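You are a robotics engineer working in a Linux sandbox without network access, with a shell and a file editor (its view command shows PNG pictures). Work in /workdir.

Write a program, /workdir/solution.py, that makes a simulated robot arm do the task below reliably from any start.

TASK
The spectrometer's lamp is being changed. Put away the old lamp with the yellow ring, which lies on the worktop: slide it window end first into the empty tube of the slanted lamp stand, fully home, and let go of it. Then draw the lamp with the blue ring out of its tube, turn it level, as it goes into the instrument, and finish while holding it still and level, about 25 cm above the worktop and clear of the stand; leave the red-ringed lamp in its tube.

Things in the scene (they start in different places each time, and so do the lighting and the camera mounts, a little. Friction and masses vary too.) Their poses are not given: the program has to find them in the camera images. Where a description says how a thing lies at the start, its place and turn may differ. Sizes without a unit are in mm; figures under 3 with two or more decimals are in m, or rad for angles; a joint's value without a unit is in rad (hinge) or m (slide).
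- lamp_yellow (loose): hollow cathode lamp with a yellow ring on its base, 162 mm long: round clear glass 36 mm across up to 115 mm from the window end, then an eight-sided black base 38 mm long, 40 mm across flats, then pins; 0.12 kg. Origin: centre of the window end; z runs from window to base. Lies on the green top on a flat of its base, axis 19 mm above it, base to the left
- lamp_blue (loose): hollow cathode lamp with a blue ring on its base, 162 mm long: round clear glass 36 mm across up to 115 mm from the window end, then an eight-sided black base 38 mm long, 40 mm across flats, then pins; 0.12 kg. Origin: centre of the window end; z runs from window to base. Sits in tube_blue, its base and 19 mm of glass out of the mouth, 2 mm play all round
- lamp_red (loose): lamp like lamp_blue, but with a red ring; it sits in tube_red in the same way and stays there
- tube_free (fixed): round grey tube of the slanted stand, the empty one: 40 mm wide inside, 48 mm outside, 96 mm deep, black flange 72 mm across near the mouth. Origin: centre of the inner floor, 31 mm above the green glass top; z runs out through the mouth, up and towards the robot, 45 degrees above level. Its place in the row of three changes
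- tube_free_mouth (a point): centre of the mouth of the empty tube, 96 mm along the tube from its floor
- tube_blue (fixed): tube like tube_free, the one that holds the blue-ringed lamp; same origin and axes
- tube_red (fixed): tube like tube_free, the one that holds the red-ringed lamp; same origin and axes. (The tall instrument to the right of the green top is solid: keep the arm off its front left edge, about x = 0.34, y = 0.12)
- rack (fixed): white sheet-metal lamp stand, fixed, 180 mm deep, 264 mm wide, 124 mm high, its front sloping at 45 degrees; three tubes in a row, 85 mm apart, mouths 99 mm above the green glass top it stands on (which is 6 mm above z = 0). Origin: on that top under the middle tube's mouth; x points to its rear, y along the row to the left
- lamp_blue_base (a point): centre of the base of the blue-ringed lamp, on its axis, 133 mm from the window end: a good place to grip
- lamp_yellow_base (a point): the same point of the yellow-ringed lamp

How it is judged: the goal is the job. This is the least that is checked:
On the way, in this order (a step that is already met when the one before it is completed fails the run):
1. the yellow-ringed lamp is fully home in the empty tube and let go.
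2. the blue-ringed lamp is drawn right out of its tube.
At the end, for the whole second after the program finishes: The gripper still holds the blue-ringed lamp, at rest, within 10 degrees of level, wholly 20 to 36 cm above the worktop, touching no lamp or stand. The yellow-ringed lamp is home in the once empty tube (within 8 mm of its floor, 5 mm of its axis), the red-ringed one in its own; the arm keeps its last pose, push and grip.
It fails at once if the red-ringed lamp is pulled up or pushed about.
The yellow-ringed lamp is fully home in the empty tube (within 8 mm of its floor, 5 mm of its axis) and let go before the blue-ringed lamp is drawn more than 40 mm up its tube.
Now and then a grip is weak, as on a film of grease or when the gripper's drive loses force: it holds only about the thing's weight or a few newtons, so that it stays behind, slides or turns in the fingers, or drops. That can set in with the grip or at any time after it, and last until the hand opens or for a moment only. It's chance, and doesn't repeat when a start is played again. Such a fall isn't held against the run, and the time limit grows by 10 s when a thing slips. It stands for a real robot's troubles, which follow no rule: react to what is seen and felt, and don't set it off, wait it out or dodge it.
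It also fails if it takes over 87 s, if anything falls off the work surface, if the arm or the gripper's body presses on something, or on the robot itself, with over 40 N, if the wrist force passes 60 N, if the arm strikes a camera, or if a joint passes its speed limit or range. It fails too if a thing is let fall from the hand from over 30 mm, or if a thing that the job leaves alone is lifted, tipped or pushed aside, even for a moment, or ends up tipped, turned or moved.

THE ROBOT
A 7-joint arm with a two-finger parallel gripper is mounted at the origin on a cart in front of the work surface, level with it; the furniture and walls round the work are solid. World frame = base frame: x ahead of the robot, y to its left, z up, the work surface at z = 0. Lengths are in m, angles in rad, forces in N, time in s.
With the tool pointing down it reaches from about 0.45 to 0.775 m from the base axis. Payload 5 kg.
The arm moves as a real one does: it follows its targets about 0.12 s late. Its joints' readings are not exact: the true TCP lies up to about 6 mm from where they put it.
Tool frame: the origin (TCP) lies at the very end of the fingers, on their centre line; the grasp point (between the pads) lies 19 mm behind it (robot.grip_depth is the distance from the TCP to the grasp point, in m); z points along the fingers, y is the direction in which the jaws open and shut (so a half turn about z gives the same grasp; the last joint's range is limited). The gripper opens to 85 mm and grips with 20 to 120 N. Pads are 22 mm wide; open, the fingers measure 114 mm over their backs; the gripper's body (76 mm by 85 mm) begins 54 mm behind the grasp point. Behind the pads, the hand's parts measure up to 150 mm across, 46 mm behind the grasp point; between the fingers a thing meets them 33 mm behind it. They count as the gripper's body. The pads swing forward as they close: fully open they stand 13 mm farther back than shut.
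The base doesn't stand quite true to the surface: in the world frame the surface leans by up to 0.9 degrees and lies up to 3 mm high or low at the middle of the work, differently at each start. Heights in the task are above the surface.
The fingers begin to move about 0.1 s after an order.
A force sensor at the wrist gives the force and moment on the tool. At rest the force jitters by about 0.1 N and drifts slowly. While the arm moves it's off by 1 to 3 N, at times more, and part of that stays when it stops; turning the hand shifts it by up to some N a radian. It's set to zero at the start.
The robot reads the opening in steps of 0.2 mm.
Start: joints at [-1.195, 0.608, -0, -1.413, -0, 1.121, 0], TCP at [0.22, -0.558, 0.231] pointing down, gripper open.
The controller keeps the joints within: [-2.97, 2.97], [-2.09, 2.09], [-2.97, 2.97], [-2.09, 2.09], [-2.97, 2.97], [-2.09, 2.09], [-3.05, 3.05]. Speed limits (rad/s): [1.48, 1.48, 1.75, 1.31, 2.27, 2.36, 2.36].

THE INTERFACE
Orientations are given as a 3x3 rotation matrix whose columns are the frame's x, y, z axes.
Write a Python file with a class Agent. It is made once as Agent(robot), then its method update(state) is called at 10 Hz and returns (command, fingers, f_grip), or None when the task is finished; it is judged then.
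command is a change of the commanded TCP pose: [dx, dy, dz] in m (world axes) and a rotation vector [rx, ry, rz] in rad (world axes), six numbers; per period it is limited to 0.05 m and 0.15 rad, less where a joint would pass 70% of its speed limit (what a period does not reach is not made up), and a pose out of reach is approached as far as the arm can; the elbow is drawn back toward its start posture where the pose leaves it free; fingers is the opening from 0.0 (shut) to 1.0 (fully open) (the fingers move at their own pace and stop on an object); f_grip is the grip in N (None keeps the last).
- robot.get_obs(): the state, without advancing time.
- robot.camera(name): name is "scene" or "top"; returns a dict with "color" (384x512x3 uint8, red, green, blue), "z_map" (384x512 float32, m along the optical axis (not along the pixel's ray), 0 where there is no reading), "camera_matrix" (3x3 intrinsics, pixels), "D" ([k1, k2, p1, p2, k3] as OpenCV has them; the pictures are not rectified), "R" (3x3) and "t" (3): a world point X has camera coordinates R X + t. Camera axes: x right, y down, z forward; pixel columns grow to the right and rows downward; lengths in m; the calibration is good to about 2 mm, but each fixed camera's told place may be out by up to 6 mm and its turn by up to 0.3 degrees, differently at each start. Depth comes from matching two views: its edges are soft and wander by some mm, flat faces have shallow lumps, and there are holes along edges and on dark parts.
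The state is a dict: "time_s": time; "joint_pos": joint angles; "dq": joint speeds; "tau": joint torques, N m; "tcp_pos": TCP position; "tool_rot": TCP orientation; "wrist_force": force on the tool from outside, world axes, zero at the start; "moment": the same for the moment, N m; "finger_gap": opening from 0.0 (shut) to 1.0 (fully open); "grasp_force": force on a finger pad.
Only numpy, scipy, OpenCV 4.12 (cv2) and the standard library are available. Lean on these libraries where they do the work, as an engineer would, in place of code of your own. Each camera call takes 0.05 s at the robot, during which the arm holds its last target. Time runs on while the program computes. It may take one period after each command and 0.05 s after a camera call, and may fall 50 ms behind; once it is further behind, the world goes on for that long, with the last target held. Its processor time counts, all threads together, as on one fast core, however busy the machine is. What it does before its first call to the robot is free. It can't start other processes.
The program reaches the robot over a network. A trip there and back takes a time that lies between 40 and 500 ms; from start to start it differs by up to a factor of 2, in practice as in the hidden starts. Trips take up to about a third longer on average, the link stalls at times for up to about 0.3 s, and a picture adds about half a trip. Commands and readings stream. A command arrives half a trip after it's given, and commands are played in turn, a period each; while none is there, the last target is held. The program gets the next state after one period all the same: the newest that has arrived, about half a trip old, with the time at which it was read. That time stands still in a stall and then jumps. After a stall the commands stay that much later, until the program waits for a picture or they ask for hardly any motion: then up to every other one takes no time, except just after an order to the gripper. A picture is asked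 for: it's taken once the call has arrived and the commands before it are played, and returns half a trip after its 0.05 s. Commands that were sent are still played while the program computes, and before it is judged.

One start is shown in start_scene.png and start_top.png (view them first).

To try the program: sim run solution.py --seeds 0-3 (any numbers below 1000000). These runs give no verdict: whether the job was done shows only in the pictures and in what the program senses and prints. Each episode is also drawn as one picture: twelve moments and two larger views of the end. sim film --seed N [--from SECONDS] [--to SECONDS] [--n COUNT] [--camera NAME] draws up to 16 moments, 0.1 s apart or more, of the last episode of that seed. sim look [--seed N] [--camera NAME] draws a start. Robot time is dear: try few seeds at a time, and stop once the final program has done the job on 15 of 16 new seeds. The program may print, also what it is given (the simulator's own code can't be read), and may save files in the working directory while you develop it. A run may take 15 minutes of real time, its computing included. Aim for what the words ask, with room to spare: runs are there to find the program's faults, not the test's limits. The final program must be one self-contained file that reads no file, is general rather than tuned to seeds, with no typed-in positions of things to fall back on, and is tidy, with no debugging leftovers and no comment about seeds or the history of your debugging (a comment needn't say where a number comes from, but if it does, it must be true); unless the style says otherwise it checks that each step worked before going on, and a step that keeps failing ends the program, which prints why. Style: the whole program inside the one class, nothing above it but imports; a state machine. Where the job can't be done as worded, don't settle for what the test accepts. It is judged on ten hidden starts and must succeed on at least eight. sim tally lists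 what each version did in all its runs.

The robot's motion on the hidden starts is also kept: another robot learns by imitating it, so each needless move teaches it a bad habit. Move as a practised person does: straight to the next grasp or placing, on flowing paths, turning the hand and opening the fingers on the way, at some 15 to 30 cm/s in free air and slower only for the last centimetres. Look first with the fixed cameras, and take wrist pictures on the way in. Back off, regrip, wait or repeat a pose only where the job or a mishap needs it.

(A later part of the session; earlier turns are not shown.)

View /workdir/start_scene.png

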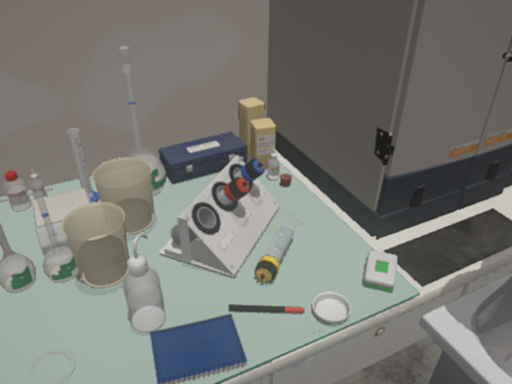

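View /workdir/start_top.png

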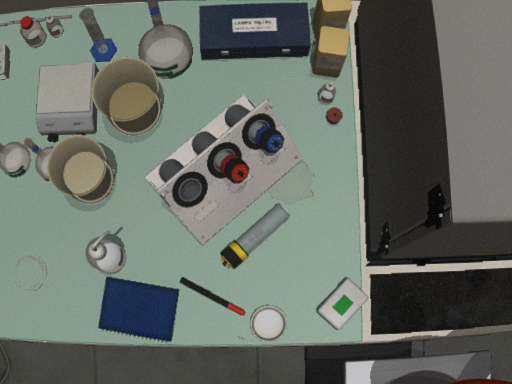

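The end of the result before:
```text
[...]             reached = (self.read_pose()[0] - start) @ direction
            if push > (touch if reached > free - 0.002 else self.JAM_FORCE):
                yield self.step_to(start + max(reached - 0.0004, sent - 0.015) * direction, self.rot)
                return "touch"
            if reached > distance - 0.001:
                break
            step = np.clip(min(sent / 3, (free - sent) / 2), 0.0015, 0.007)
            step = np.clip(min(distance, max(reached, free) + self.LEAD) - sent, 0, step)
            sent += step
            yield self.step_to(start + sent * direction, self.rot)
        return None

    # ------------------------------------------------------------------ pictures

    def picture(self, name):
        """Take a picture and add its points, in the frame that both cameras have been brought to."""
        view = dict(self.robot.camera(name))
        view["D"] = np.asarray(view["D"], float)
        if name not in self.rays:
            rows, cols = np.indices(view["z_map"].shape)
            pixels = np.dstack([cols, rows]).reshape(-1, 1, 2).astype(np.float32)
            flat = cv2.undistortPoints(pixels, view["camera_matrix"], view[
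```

```bash
cd /workdir; md5sum solution.py; sim run solution.py --seeds 100-107; cat > ends.py <<'E'
import cv2,glob,sys,os,numpy as np
I=[cv2.resize(cv2.imread(max(glob.glob(f'pics/film_*_{s}.png'),key=os.path.getmtime))[675:],None,fx=.8,fy=.8) for s in sys.argv[1:]]
cv2.imwrite('pics/z.png',np.vstack([np.hstack(I[i:i+2]) for i in range(0,len(I),2)]))
E
python3 ends.py {100..107}
```

View /workdir/pics/z.png

```text
fafef6e14700e7d989f9ac885dc23ee9  solution.py
seed 100: ran (25.26 s, 0.52 s of it while the program computed)
  peaks (forces smoothed over 0.04 s; joint_speed as a share of its limit): {'wrist_N': 19.16, 'joint_speed': 0.64}
  printed:
    Done: the yellow lamp is home and the blue lamp is held level.
seed 101: ran (27.61 s, 0.44 s of it while the program computed)
  peaks (forces smoothed over 0.04 s; joint_speed as a share of its limit): {'wrist_N': 28.56, 'joint_speed': 0.51}
  printed:
    Done: the yellow lamp is home and the blue lamp is held level.
seed 102: ran (28.08 s, 0.46 s of it while the program computed)
  peaks (forces smoothed over 0.04 s; joint_speed as a share of its limit): {'wrist_N': 25.16, 'joint_speed': 0.45}
  printed:
    Done: the yellow lamp is home and the blue lamp is held level.
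seed 103: ran (29.28 s, 0.47 s of it while the program computed)
  peaks (forces smoothed over 0.04 s; joint_speed as a share of its limit): {'wrist_N': 33.84, 'joint_speed': 0.5}
  printed:
    Done: the yellow lamp is home and the blue lamp is held level.
seed 104: ran (26.22 s, 0.38 s of it while the program computed)
  peaks (forces smoothed over 0.04 s; joint_speed as a share of its limit): {'wrist_N': 22.81, 'joint_speed': 0.49}
  printed:
    Done: the yellow lamp is home and the blue lamp is held level.
seed 105: ran (31.31 s, 0.44 s of it while the program computed)
  peaks (forces smoothed over 0.04 s; joint_speed as a share of its limit): {'wrist_N': 29.91, 'joint_speed': 0.59}
  printed:
    Done: the yellow lamp is home and the blue lamp is held level.
seed 106: ran (30.07 s, 0.4 s of it while the program computed)
  peaks (forces smoothed over 0.04 s; joint_speed as a share of its limit): {'wrist_N': 24.68, 'joint_speed': 0.48}
  printed:
    Done: the yellow lamp is home and the blue lamp is held level.
seed 107: ran (27.7 s, 0.54 s of it while the program computed)
  peaks (forces smoothed over 0.04 s; joint_speed as a share of its limit): {'wrist_N': 20.0, 'joint_speed': 0.52}
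  printed:
    Done: the yellow lamp is home and the blue lamp is held level.
seed 100 drawn, picture: /workdir/pics/film_46_100.png
seed 101 drawn, picture: /workdir/pics/film_46_101.png
seed 102 drawn, picture: /workdir/pics/film_46_102.png
seed 103 drawn, picture: /workdir/pics/film_46_103.png
seed 104 drawn, picture: /workdir/pics/film_46_104.png
seed 105 drawn, picture: /workdir/pics/film_46_105.png
seed 106 drawn, picture: /workdir/pics/film_46_106.png
seed 107 drawn, picture: /workdir/pics/film_46_107.png
8 run
```

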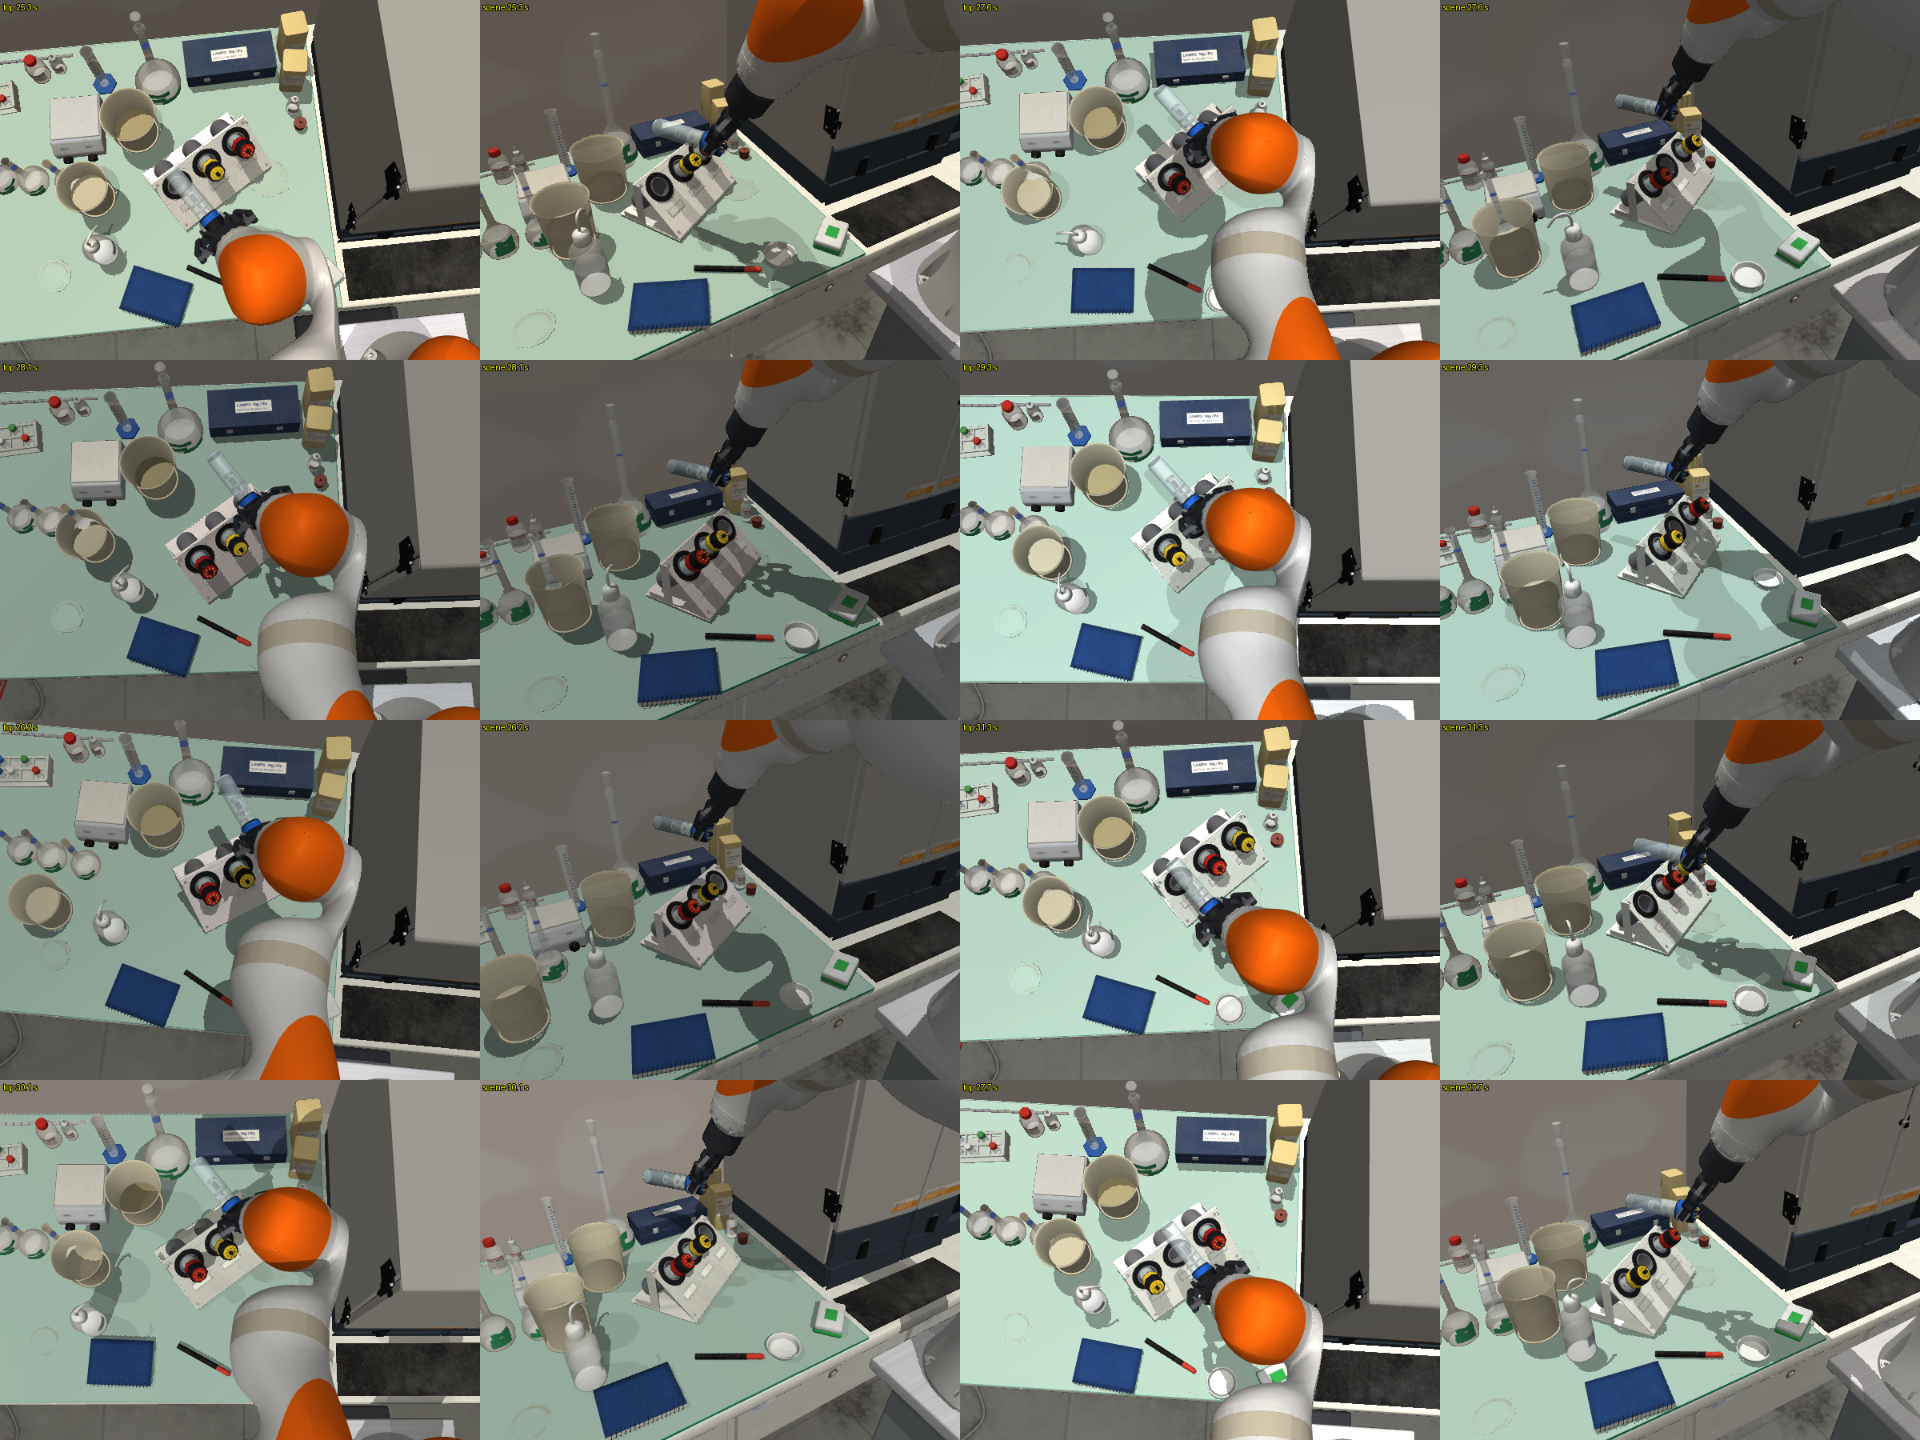

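```bash
cd /workdir; sim run solution.py --seeds 108-115; python3 ends.py {108..115}
```

View /workdir/pics/z.png

View /workdir/pics/film_46_103.png

```text
seed 108: ran (31.97 s, 0.84 s of it while the program computed)
  peaks (forces smoothed over 0.04 s; joint_speed as a share of its limit): {'wrist_N': 26.86, 'joint_speed': 0.46}
  printed:
    The yellow lamp has slipped in the fingers.
    Done: the yellow lamp is home and the blue lamp is held level.
seed 109: ran (24.97 s, 0.43 s of it while the program computed)
  peaks (forces smoothed over 0.04 s; joint_speed as a share of its limit): {'wrist_N': 33.17, 'joint_speed': 0.6}
  printed:
    Done: the yellow lamp is home and the blue lamp is held level.
seed 110: ran (27.02 s, 0.47 s of it while the program computed)
  peaks (forces smoothed over 0.04 s; joint_speed as a share of its limit): {'wrist_N': 18.68, 'joint_speed': 0.45}
  printed:
    Done: the yellow lamp is home and the blue lamp is held level.
seed 111: ran (26.97 s, 0.56 s of it while the program computed)
  peaks (forces smoothed over 0.04 s; joint_speed as a share of its limit): {'wrist_N': 24.61, 'joint_speed': 0.48}
  printed:
    Done: the yellow lamp is home and the blue lamp is held level.
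seed 112: ran (30.07 s, 0.4 s of it while the program computed)
  peaks (forces smoothed over 0.04 s; joint_speed as a share of its limit): {'wrist_N': 33.86, 'joint_speed': 0.46}
  printed:
    Done: the yellow lamp is home and the blue lamp is held level.
seed 113: ran (28.88 s, 0.39 s of it while the program computed)
  peaks (forces smoothed over 0.04 s; joint_speed as a share of its limit): {'wrist_N': 26.53, 'joint_speed': 0.45}
  printed:
    Done: the yellow lamp is home and the blue lamp is held level.
seed 114: ran (30.85 s, 0.43 s of it while the program computed)
  peaks (forces smoothed over 0.04 s; joint_speed as a share of its limit): {'wrist_N': 20.56, 'joint_speed': 0.53}
  printed:
    The blue lamp slipped out of the fingers.
    Done: the yellow lamp is home and the blue lamp is held level.
seed 115: ran (30.37 s, 0.45 s of it while the program computed)
  peaks (forces smoothed over 0.04 s; joint_speed as a share of its limit): {'wrist_N': 20.05, 'joint_speed': 0.45}
  printed:
    Done: the yellow lamp is home and the blue lamp is held level.
seed 108 drawn, picture: /workdir/pics/film_54_108.png
seed 109 drawn, picture: /workdir/pics/film_54_109.png
seed 110 drawn, picture: /workdir/pics/film_54_110.png
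seed 111 drawn, picture: /workdir/pics/film_54_111.png
seed 112 drawn, picture: /workdir/pics/film_54_112.png
seed 113 drawn, picture: /workdir/pics/film_54_113.png
seed 114 drawn, picture: /workdir/pics/film_54_114.png
seed 115 drawn, picture: /workdir/pics/film_54_115.png
8 run
```

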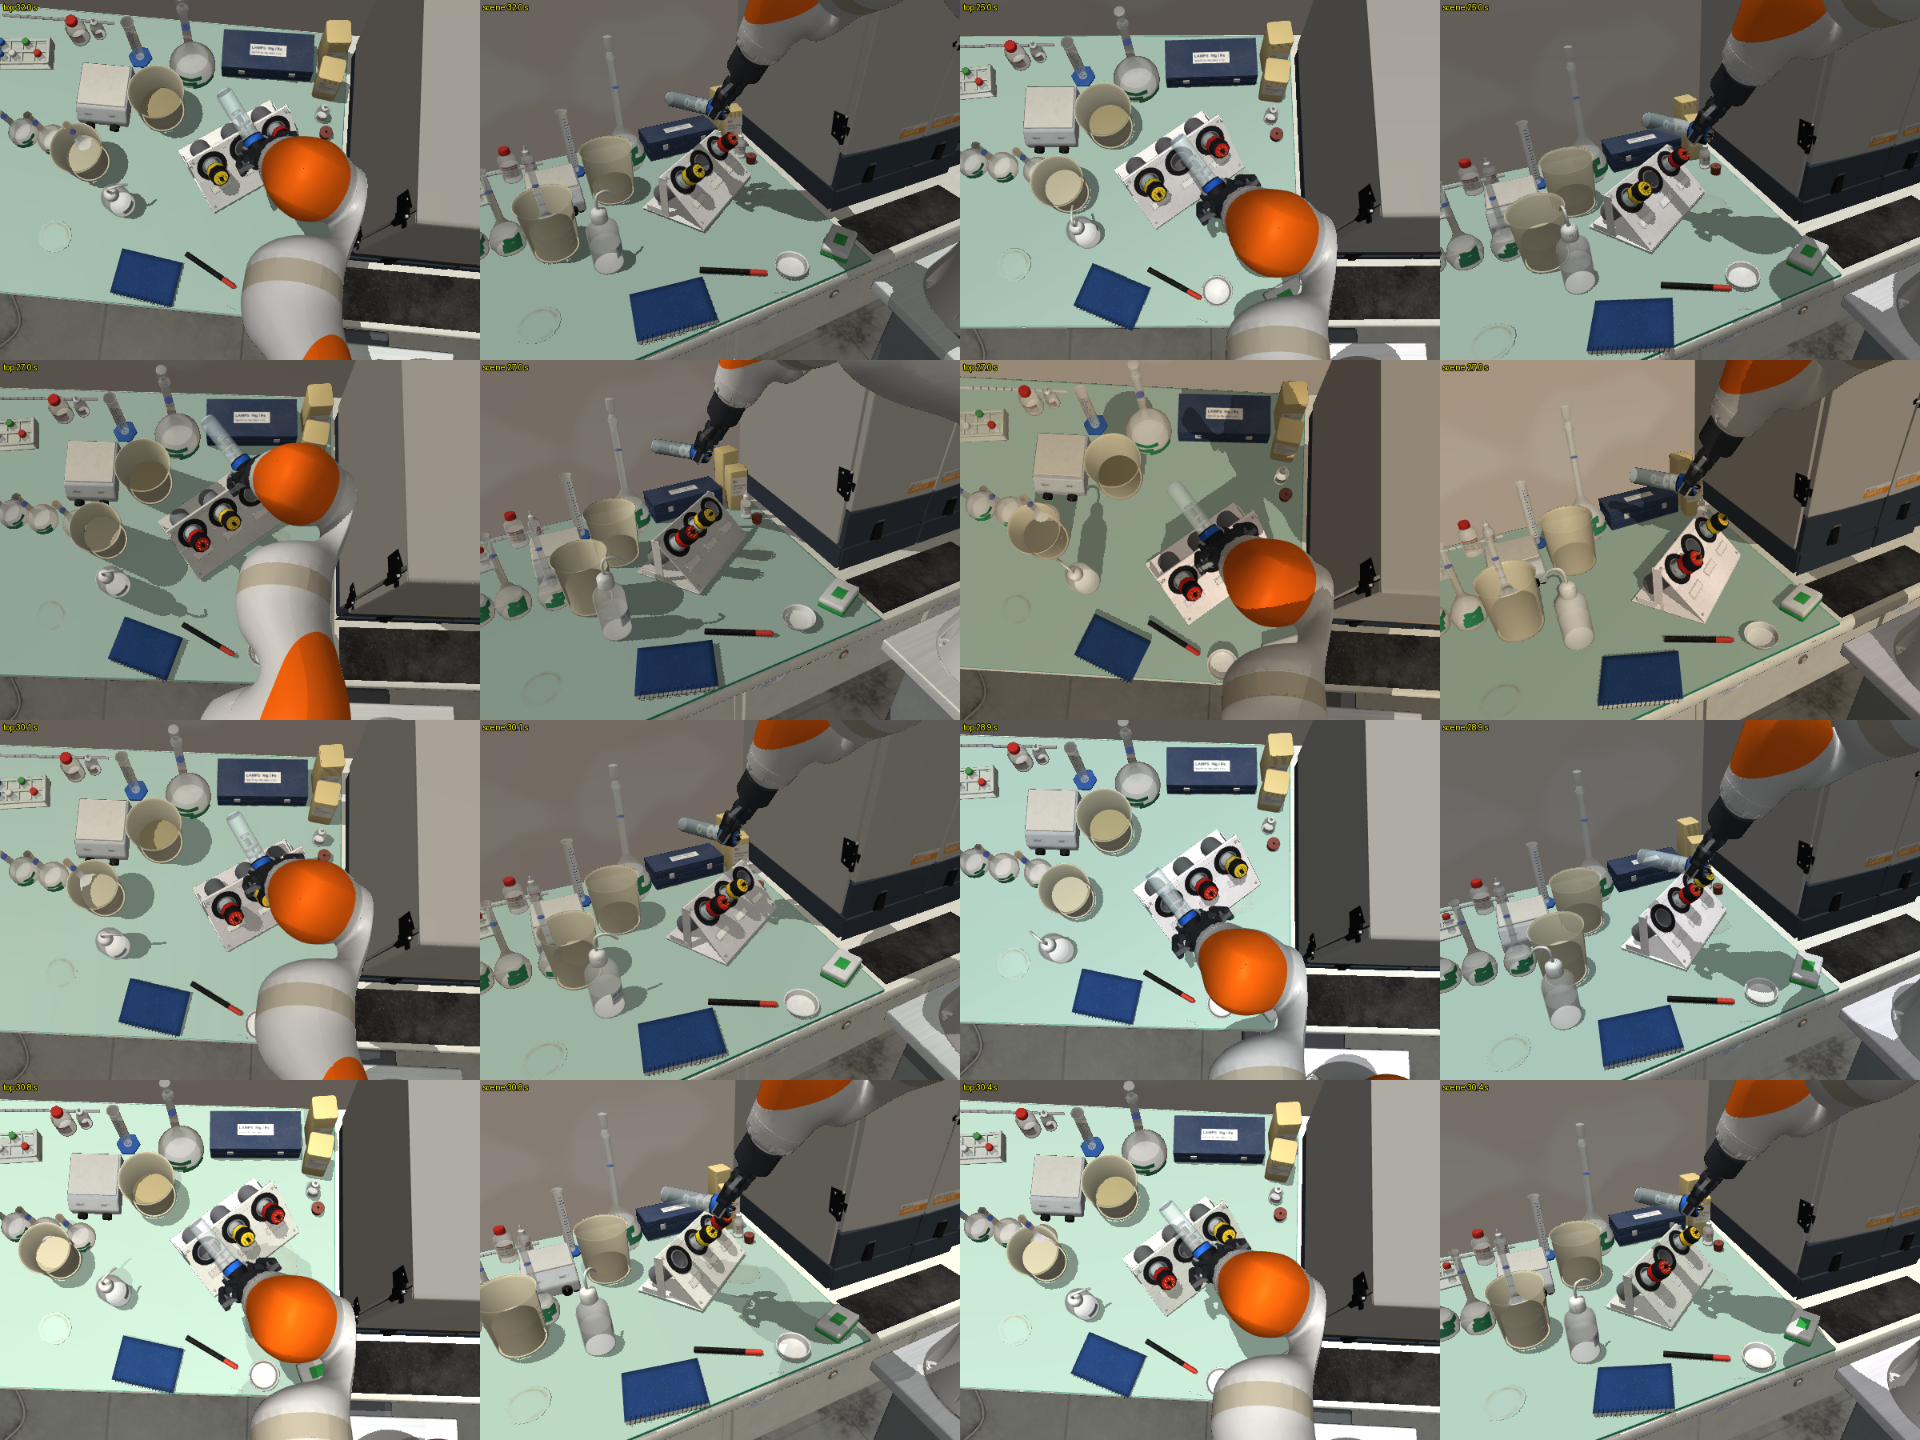

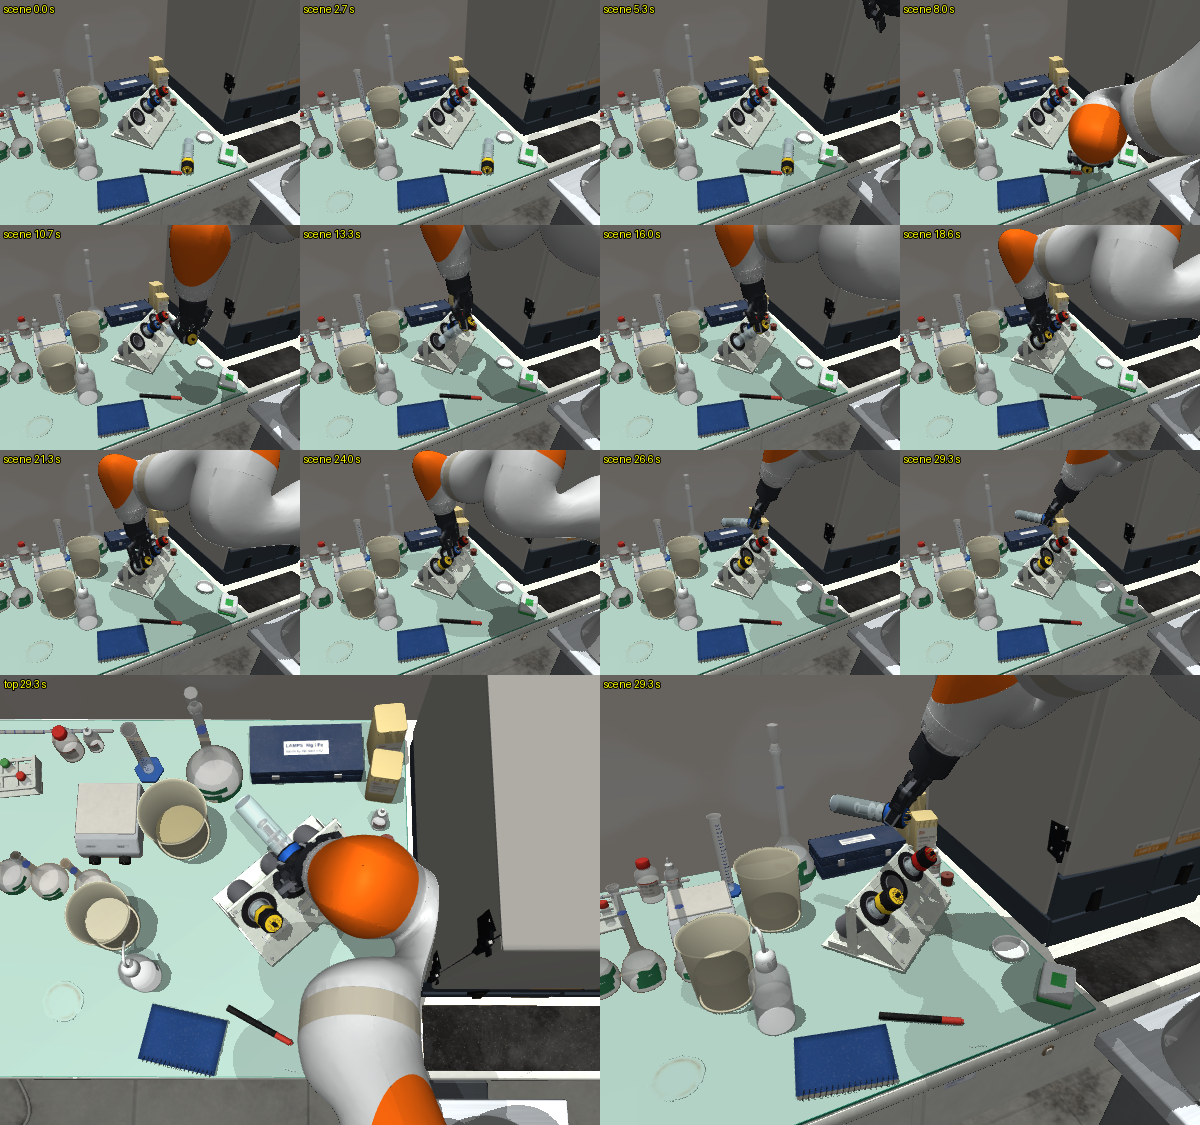

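```bash
cd /workdir; md5sum solution.py; wc -l solution.py; grep -nE '^[^ ]' solution.py; grep -niE 'seed|open\(|pickle|debug|print\(' solution.py; sim tally | tail -8
```

```text
fafef6e14700e7d989f9ac885dc23ee9  solution.py
910 solution.py
1:import itertools
3:import cv2
4:import numpy as np
5:from scipy import ndimage
6:from scipy.interpolate import BSpline
7:from scipy.optimize import least_squares
8:from scipy.spatial import cKDTree
9:from scipy.spatial.transform import Rotation
12:class Agent:
115:        print(f"Stopping: {reason}.")
167:            print(f"Bumped into something on the way to the {self.colour} lamp.")
183:            print(f"No firm grip on the {self.colour} lamp.")
215:            print("The yellow lamp does not go into the tube as aimed.")
231:            print("The yellow lamp jams in the tube.")
262:        print("Done: the yellow lamp is home and the blue lamp is held level.")
338:            print(f"The {self.colour} lamp is not seen where the hand should hold it.")
345:        print(f"The {self.colour} lamp has slipped in the fingers.")
496:            print(f"The {self.colour} lamp slipped out of the fingers.")
version 13, inj.py: 1 runs, on seeds 9; peak wrist force 35 N, highest fall 2 mm, largest shift of a thing to be left alone 0 mm
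version 14, inj.py: 1 runs, on seeds 2; peak wrist force 60 N, highest fall 79 mm, largest shift of a thing to be left alone 7 mm
version 15, inj.py: 1 runs, on seeds 2; peak wrist force 30 N, highest fall 79 mm, largest shift of a thing to be left alone 7 mm
version 16, inj.py: 1 runs, on seeds 6; peak wrist force 36 N, highest fall 106 mm, largest shift of a thing to be left alone 0 mm
version 17, dev.py: 4 runs, on seeds 0-1,12-13; peak wrist force 32 N, highest fall 0 mm, largest shift of a thing to be left alone 0 mm
version 18, inj.py: 1 runs, on seeds 4; peak wrist force 29 N, highest fall 42 mm, largest shift of a thing to be left alone 0 mm
version 19, inj.py: 1 runs, on seeds 4; peak wrist force 29 N, highest fall 36 mm, largest shift of a thing to be left alone 0 mm
version 20, solution.py as it stands: 16 runs, on seeds 100-115; peak wrist force 34 N, highest fall 0 mm, largest shift of a thing to be left alone 0 mm
```

```bash
cd /workdir; sim tally | head -14
```

```text
versions 1-8: 24 runs
version 9, inj.py: 1 runs, on seeds 9; peak wrist force 0 N, highest fall 0 mm, largest shift of a thing to be left alone 0 mm
version 10, inj.py: 1 runs, on seeds 2; peak wrist force 0 N, highest fall 0 mm, largest shift of a thing to be left alone 0 mm
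version 11, inj.py: 1 runs, on seeds 6; peak wrist force 28 N, highest fall 0 mm, largest shift of a thing to be left alone 0 mm
version 12, inj.py: 1 runs, on seeds 7; peak wrist force 34 N, highest fall 0 mm, largest shift of a thing to be left alone 0 mm
version 13, inj.py: 1 runs, on seeds 9; peak wrist force 35 N, highest fall 2 mm, largest shift of a thing to be left alone 0 mm
version 14, inj.py: 1 runs, on seeds 2; peak wrist force 60 N, highest fall 79 mm, largest shift of a thing to be left alone 7 mm
version 15, inj.py: 1 runs, on seeds 2; peak wrist force 30 N, highest fall 79 mm, largest shift of a thing to be left alone 7 mm
version 16, inj.py: 1 runs, on seeds 6; peak wrist force 36 N, highest fall 106 mm, largest shift of a thing to be left alone 0 mm
version 17, dev.py: 4 runs, on seeds 0-1,12-13; peak wrist force 32 N, highest fall 0 mm, largest shift of a thing to be left alone 0 mm
version 18, inj.py: 1 runs, on seeds 4; peak wrist force 29 N, highest fall 42 mm, largest shift of a thing to be left alone 0 mm
version 19, inj.py: 1 runs, on seeds 4; peak wrist force 29 N, highest fall 36 mm, largest shift of a thing to be left alone 0 mm
version 20, solution.py as it stands: 16 runs, on seeds 100-115; peak wrist force 34 N, highest fall 0 mm, largest shift of a thing to be left alone 0 mm
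```

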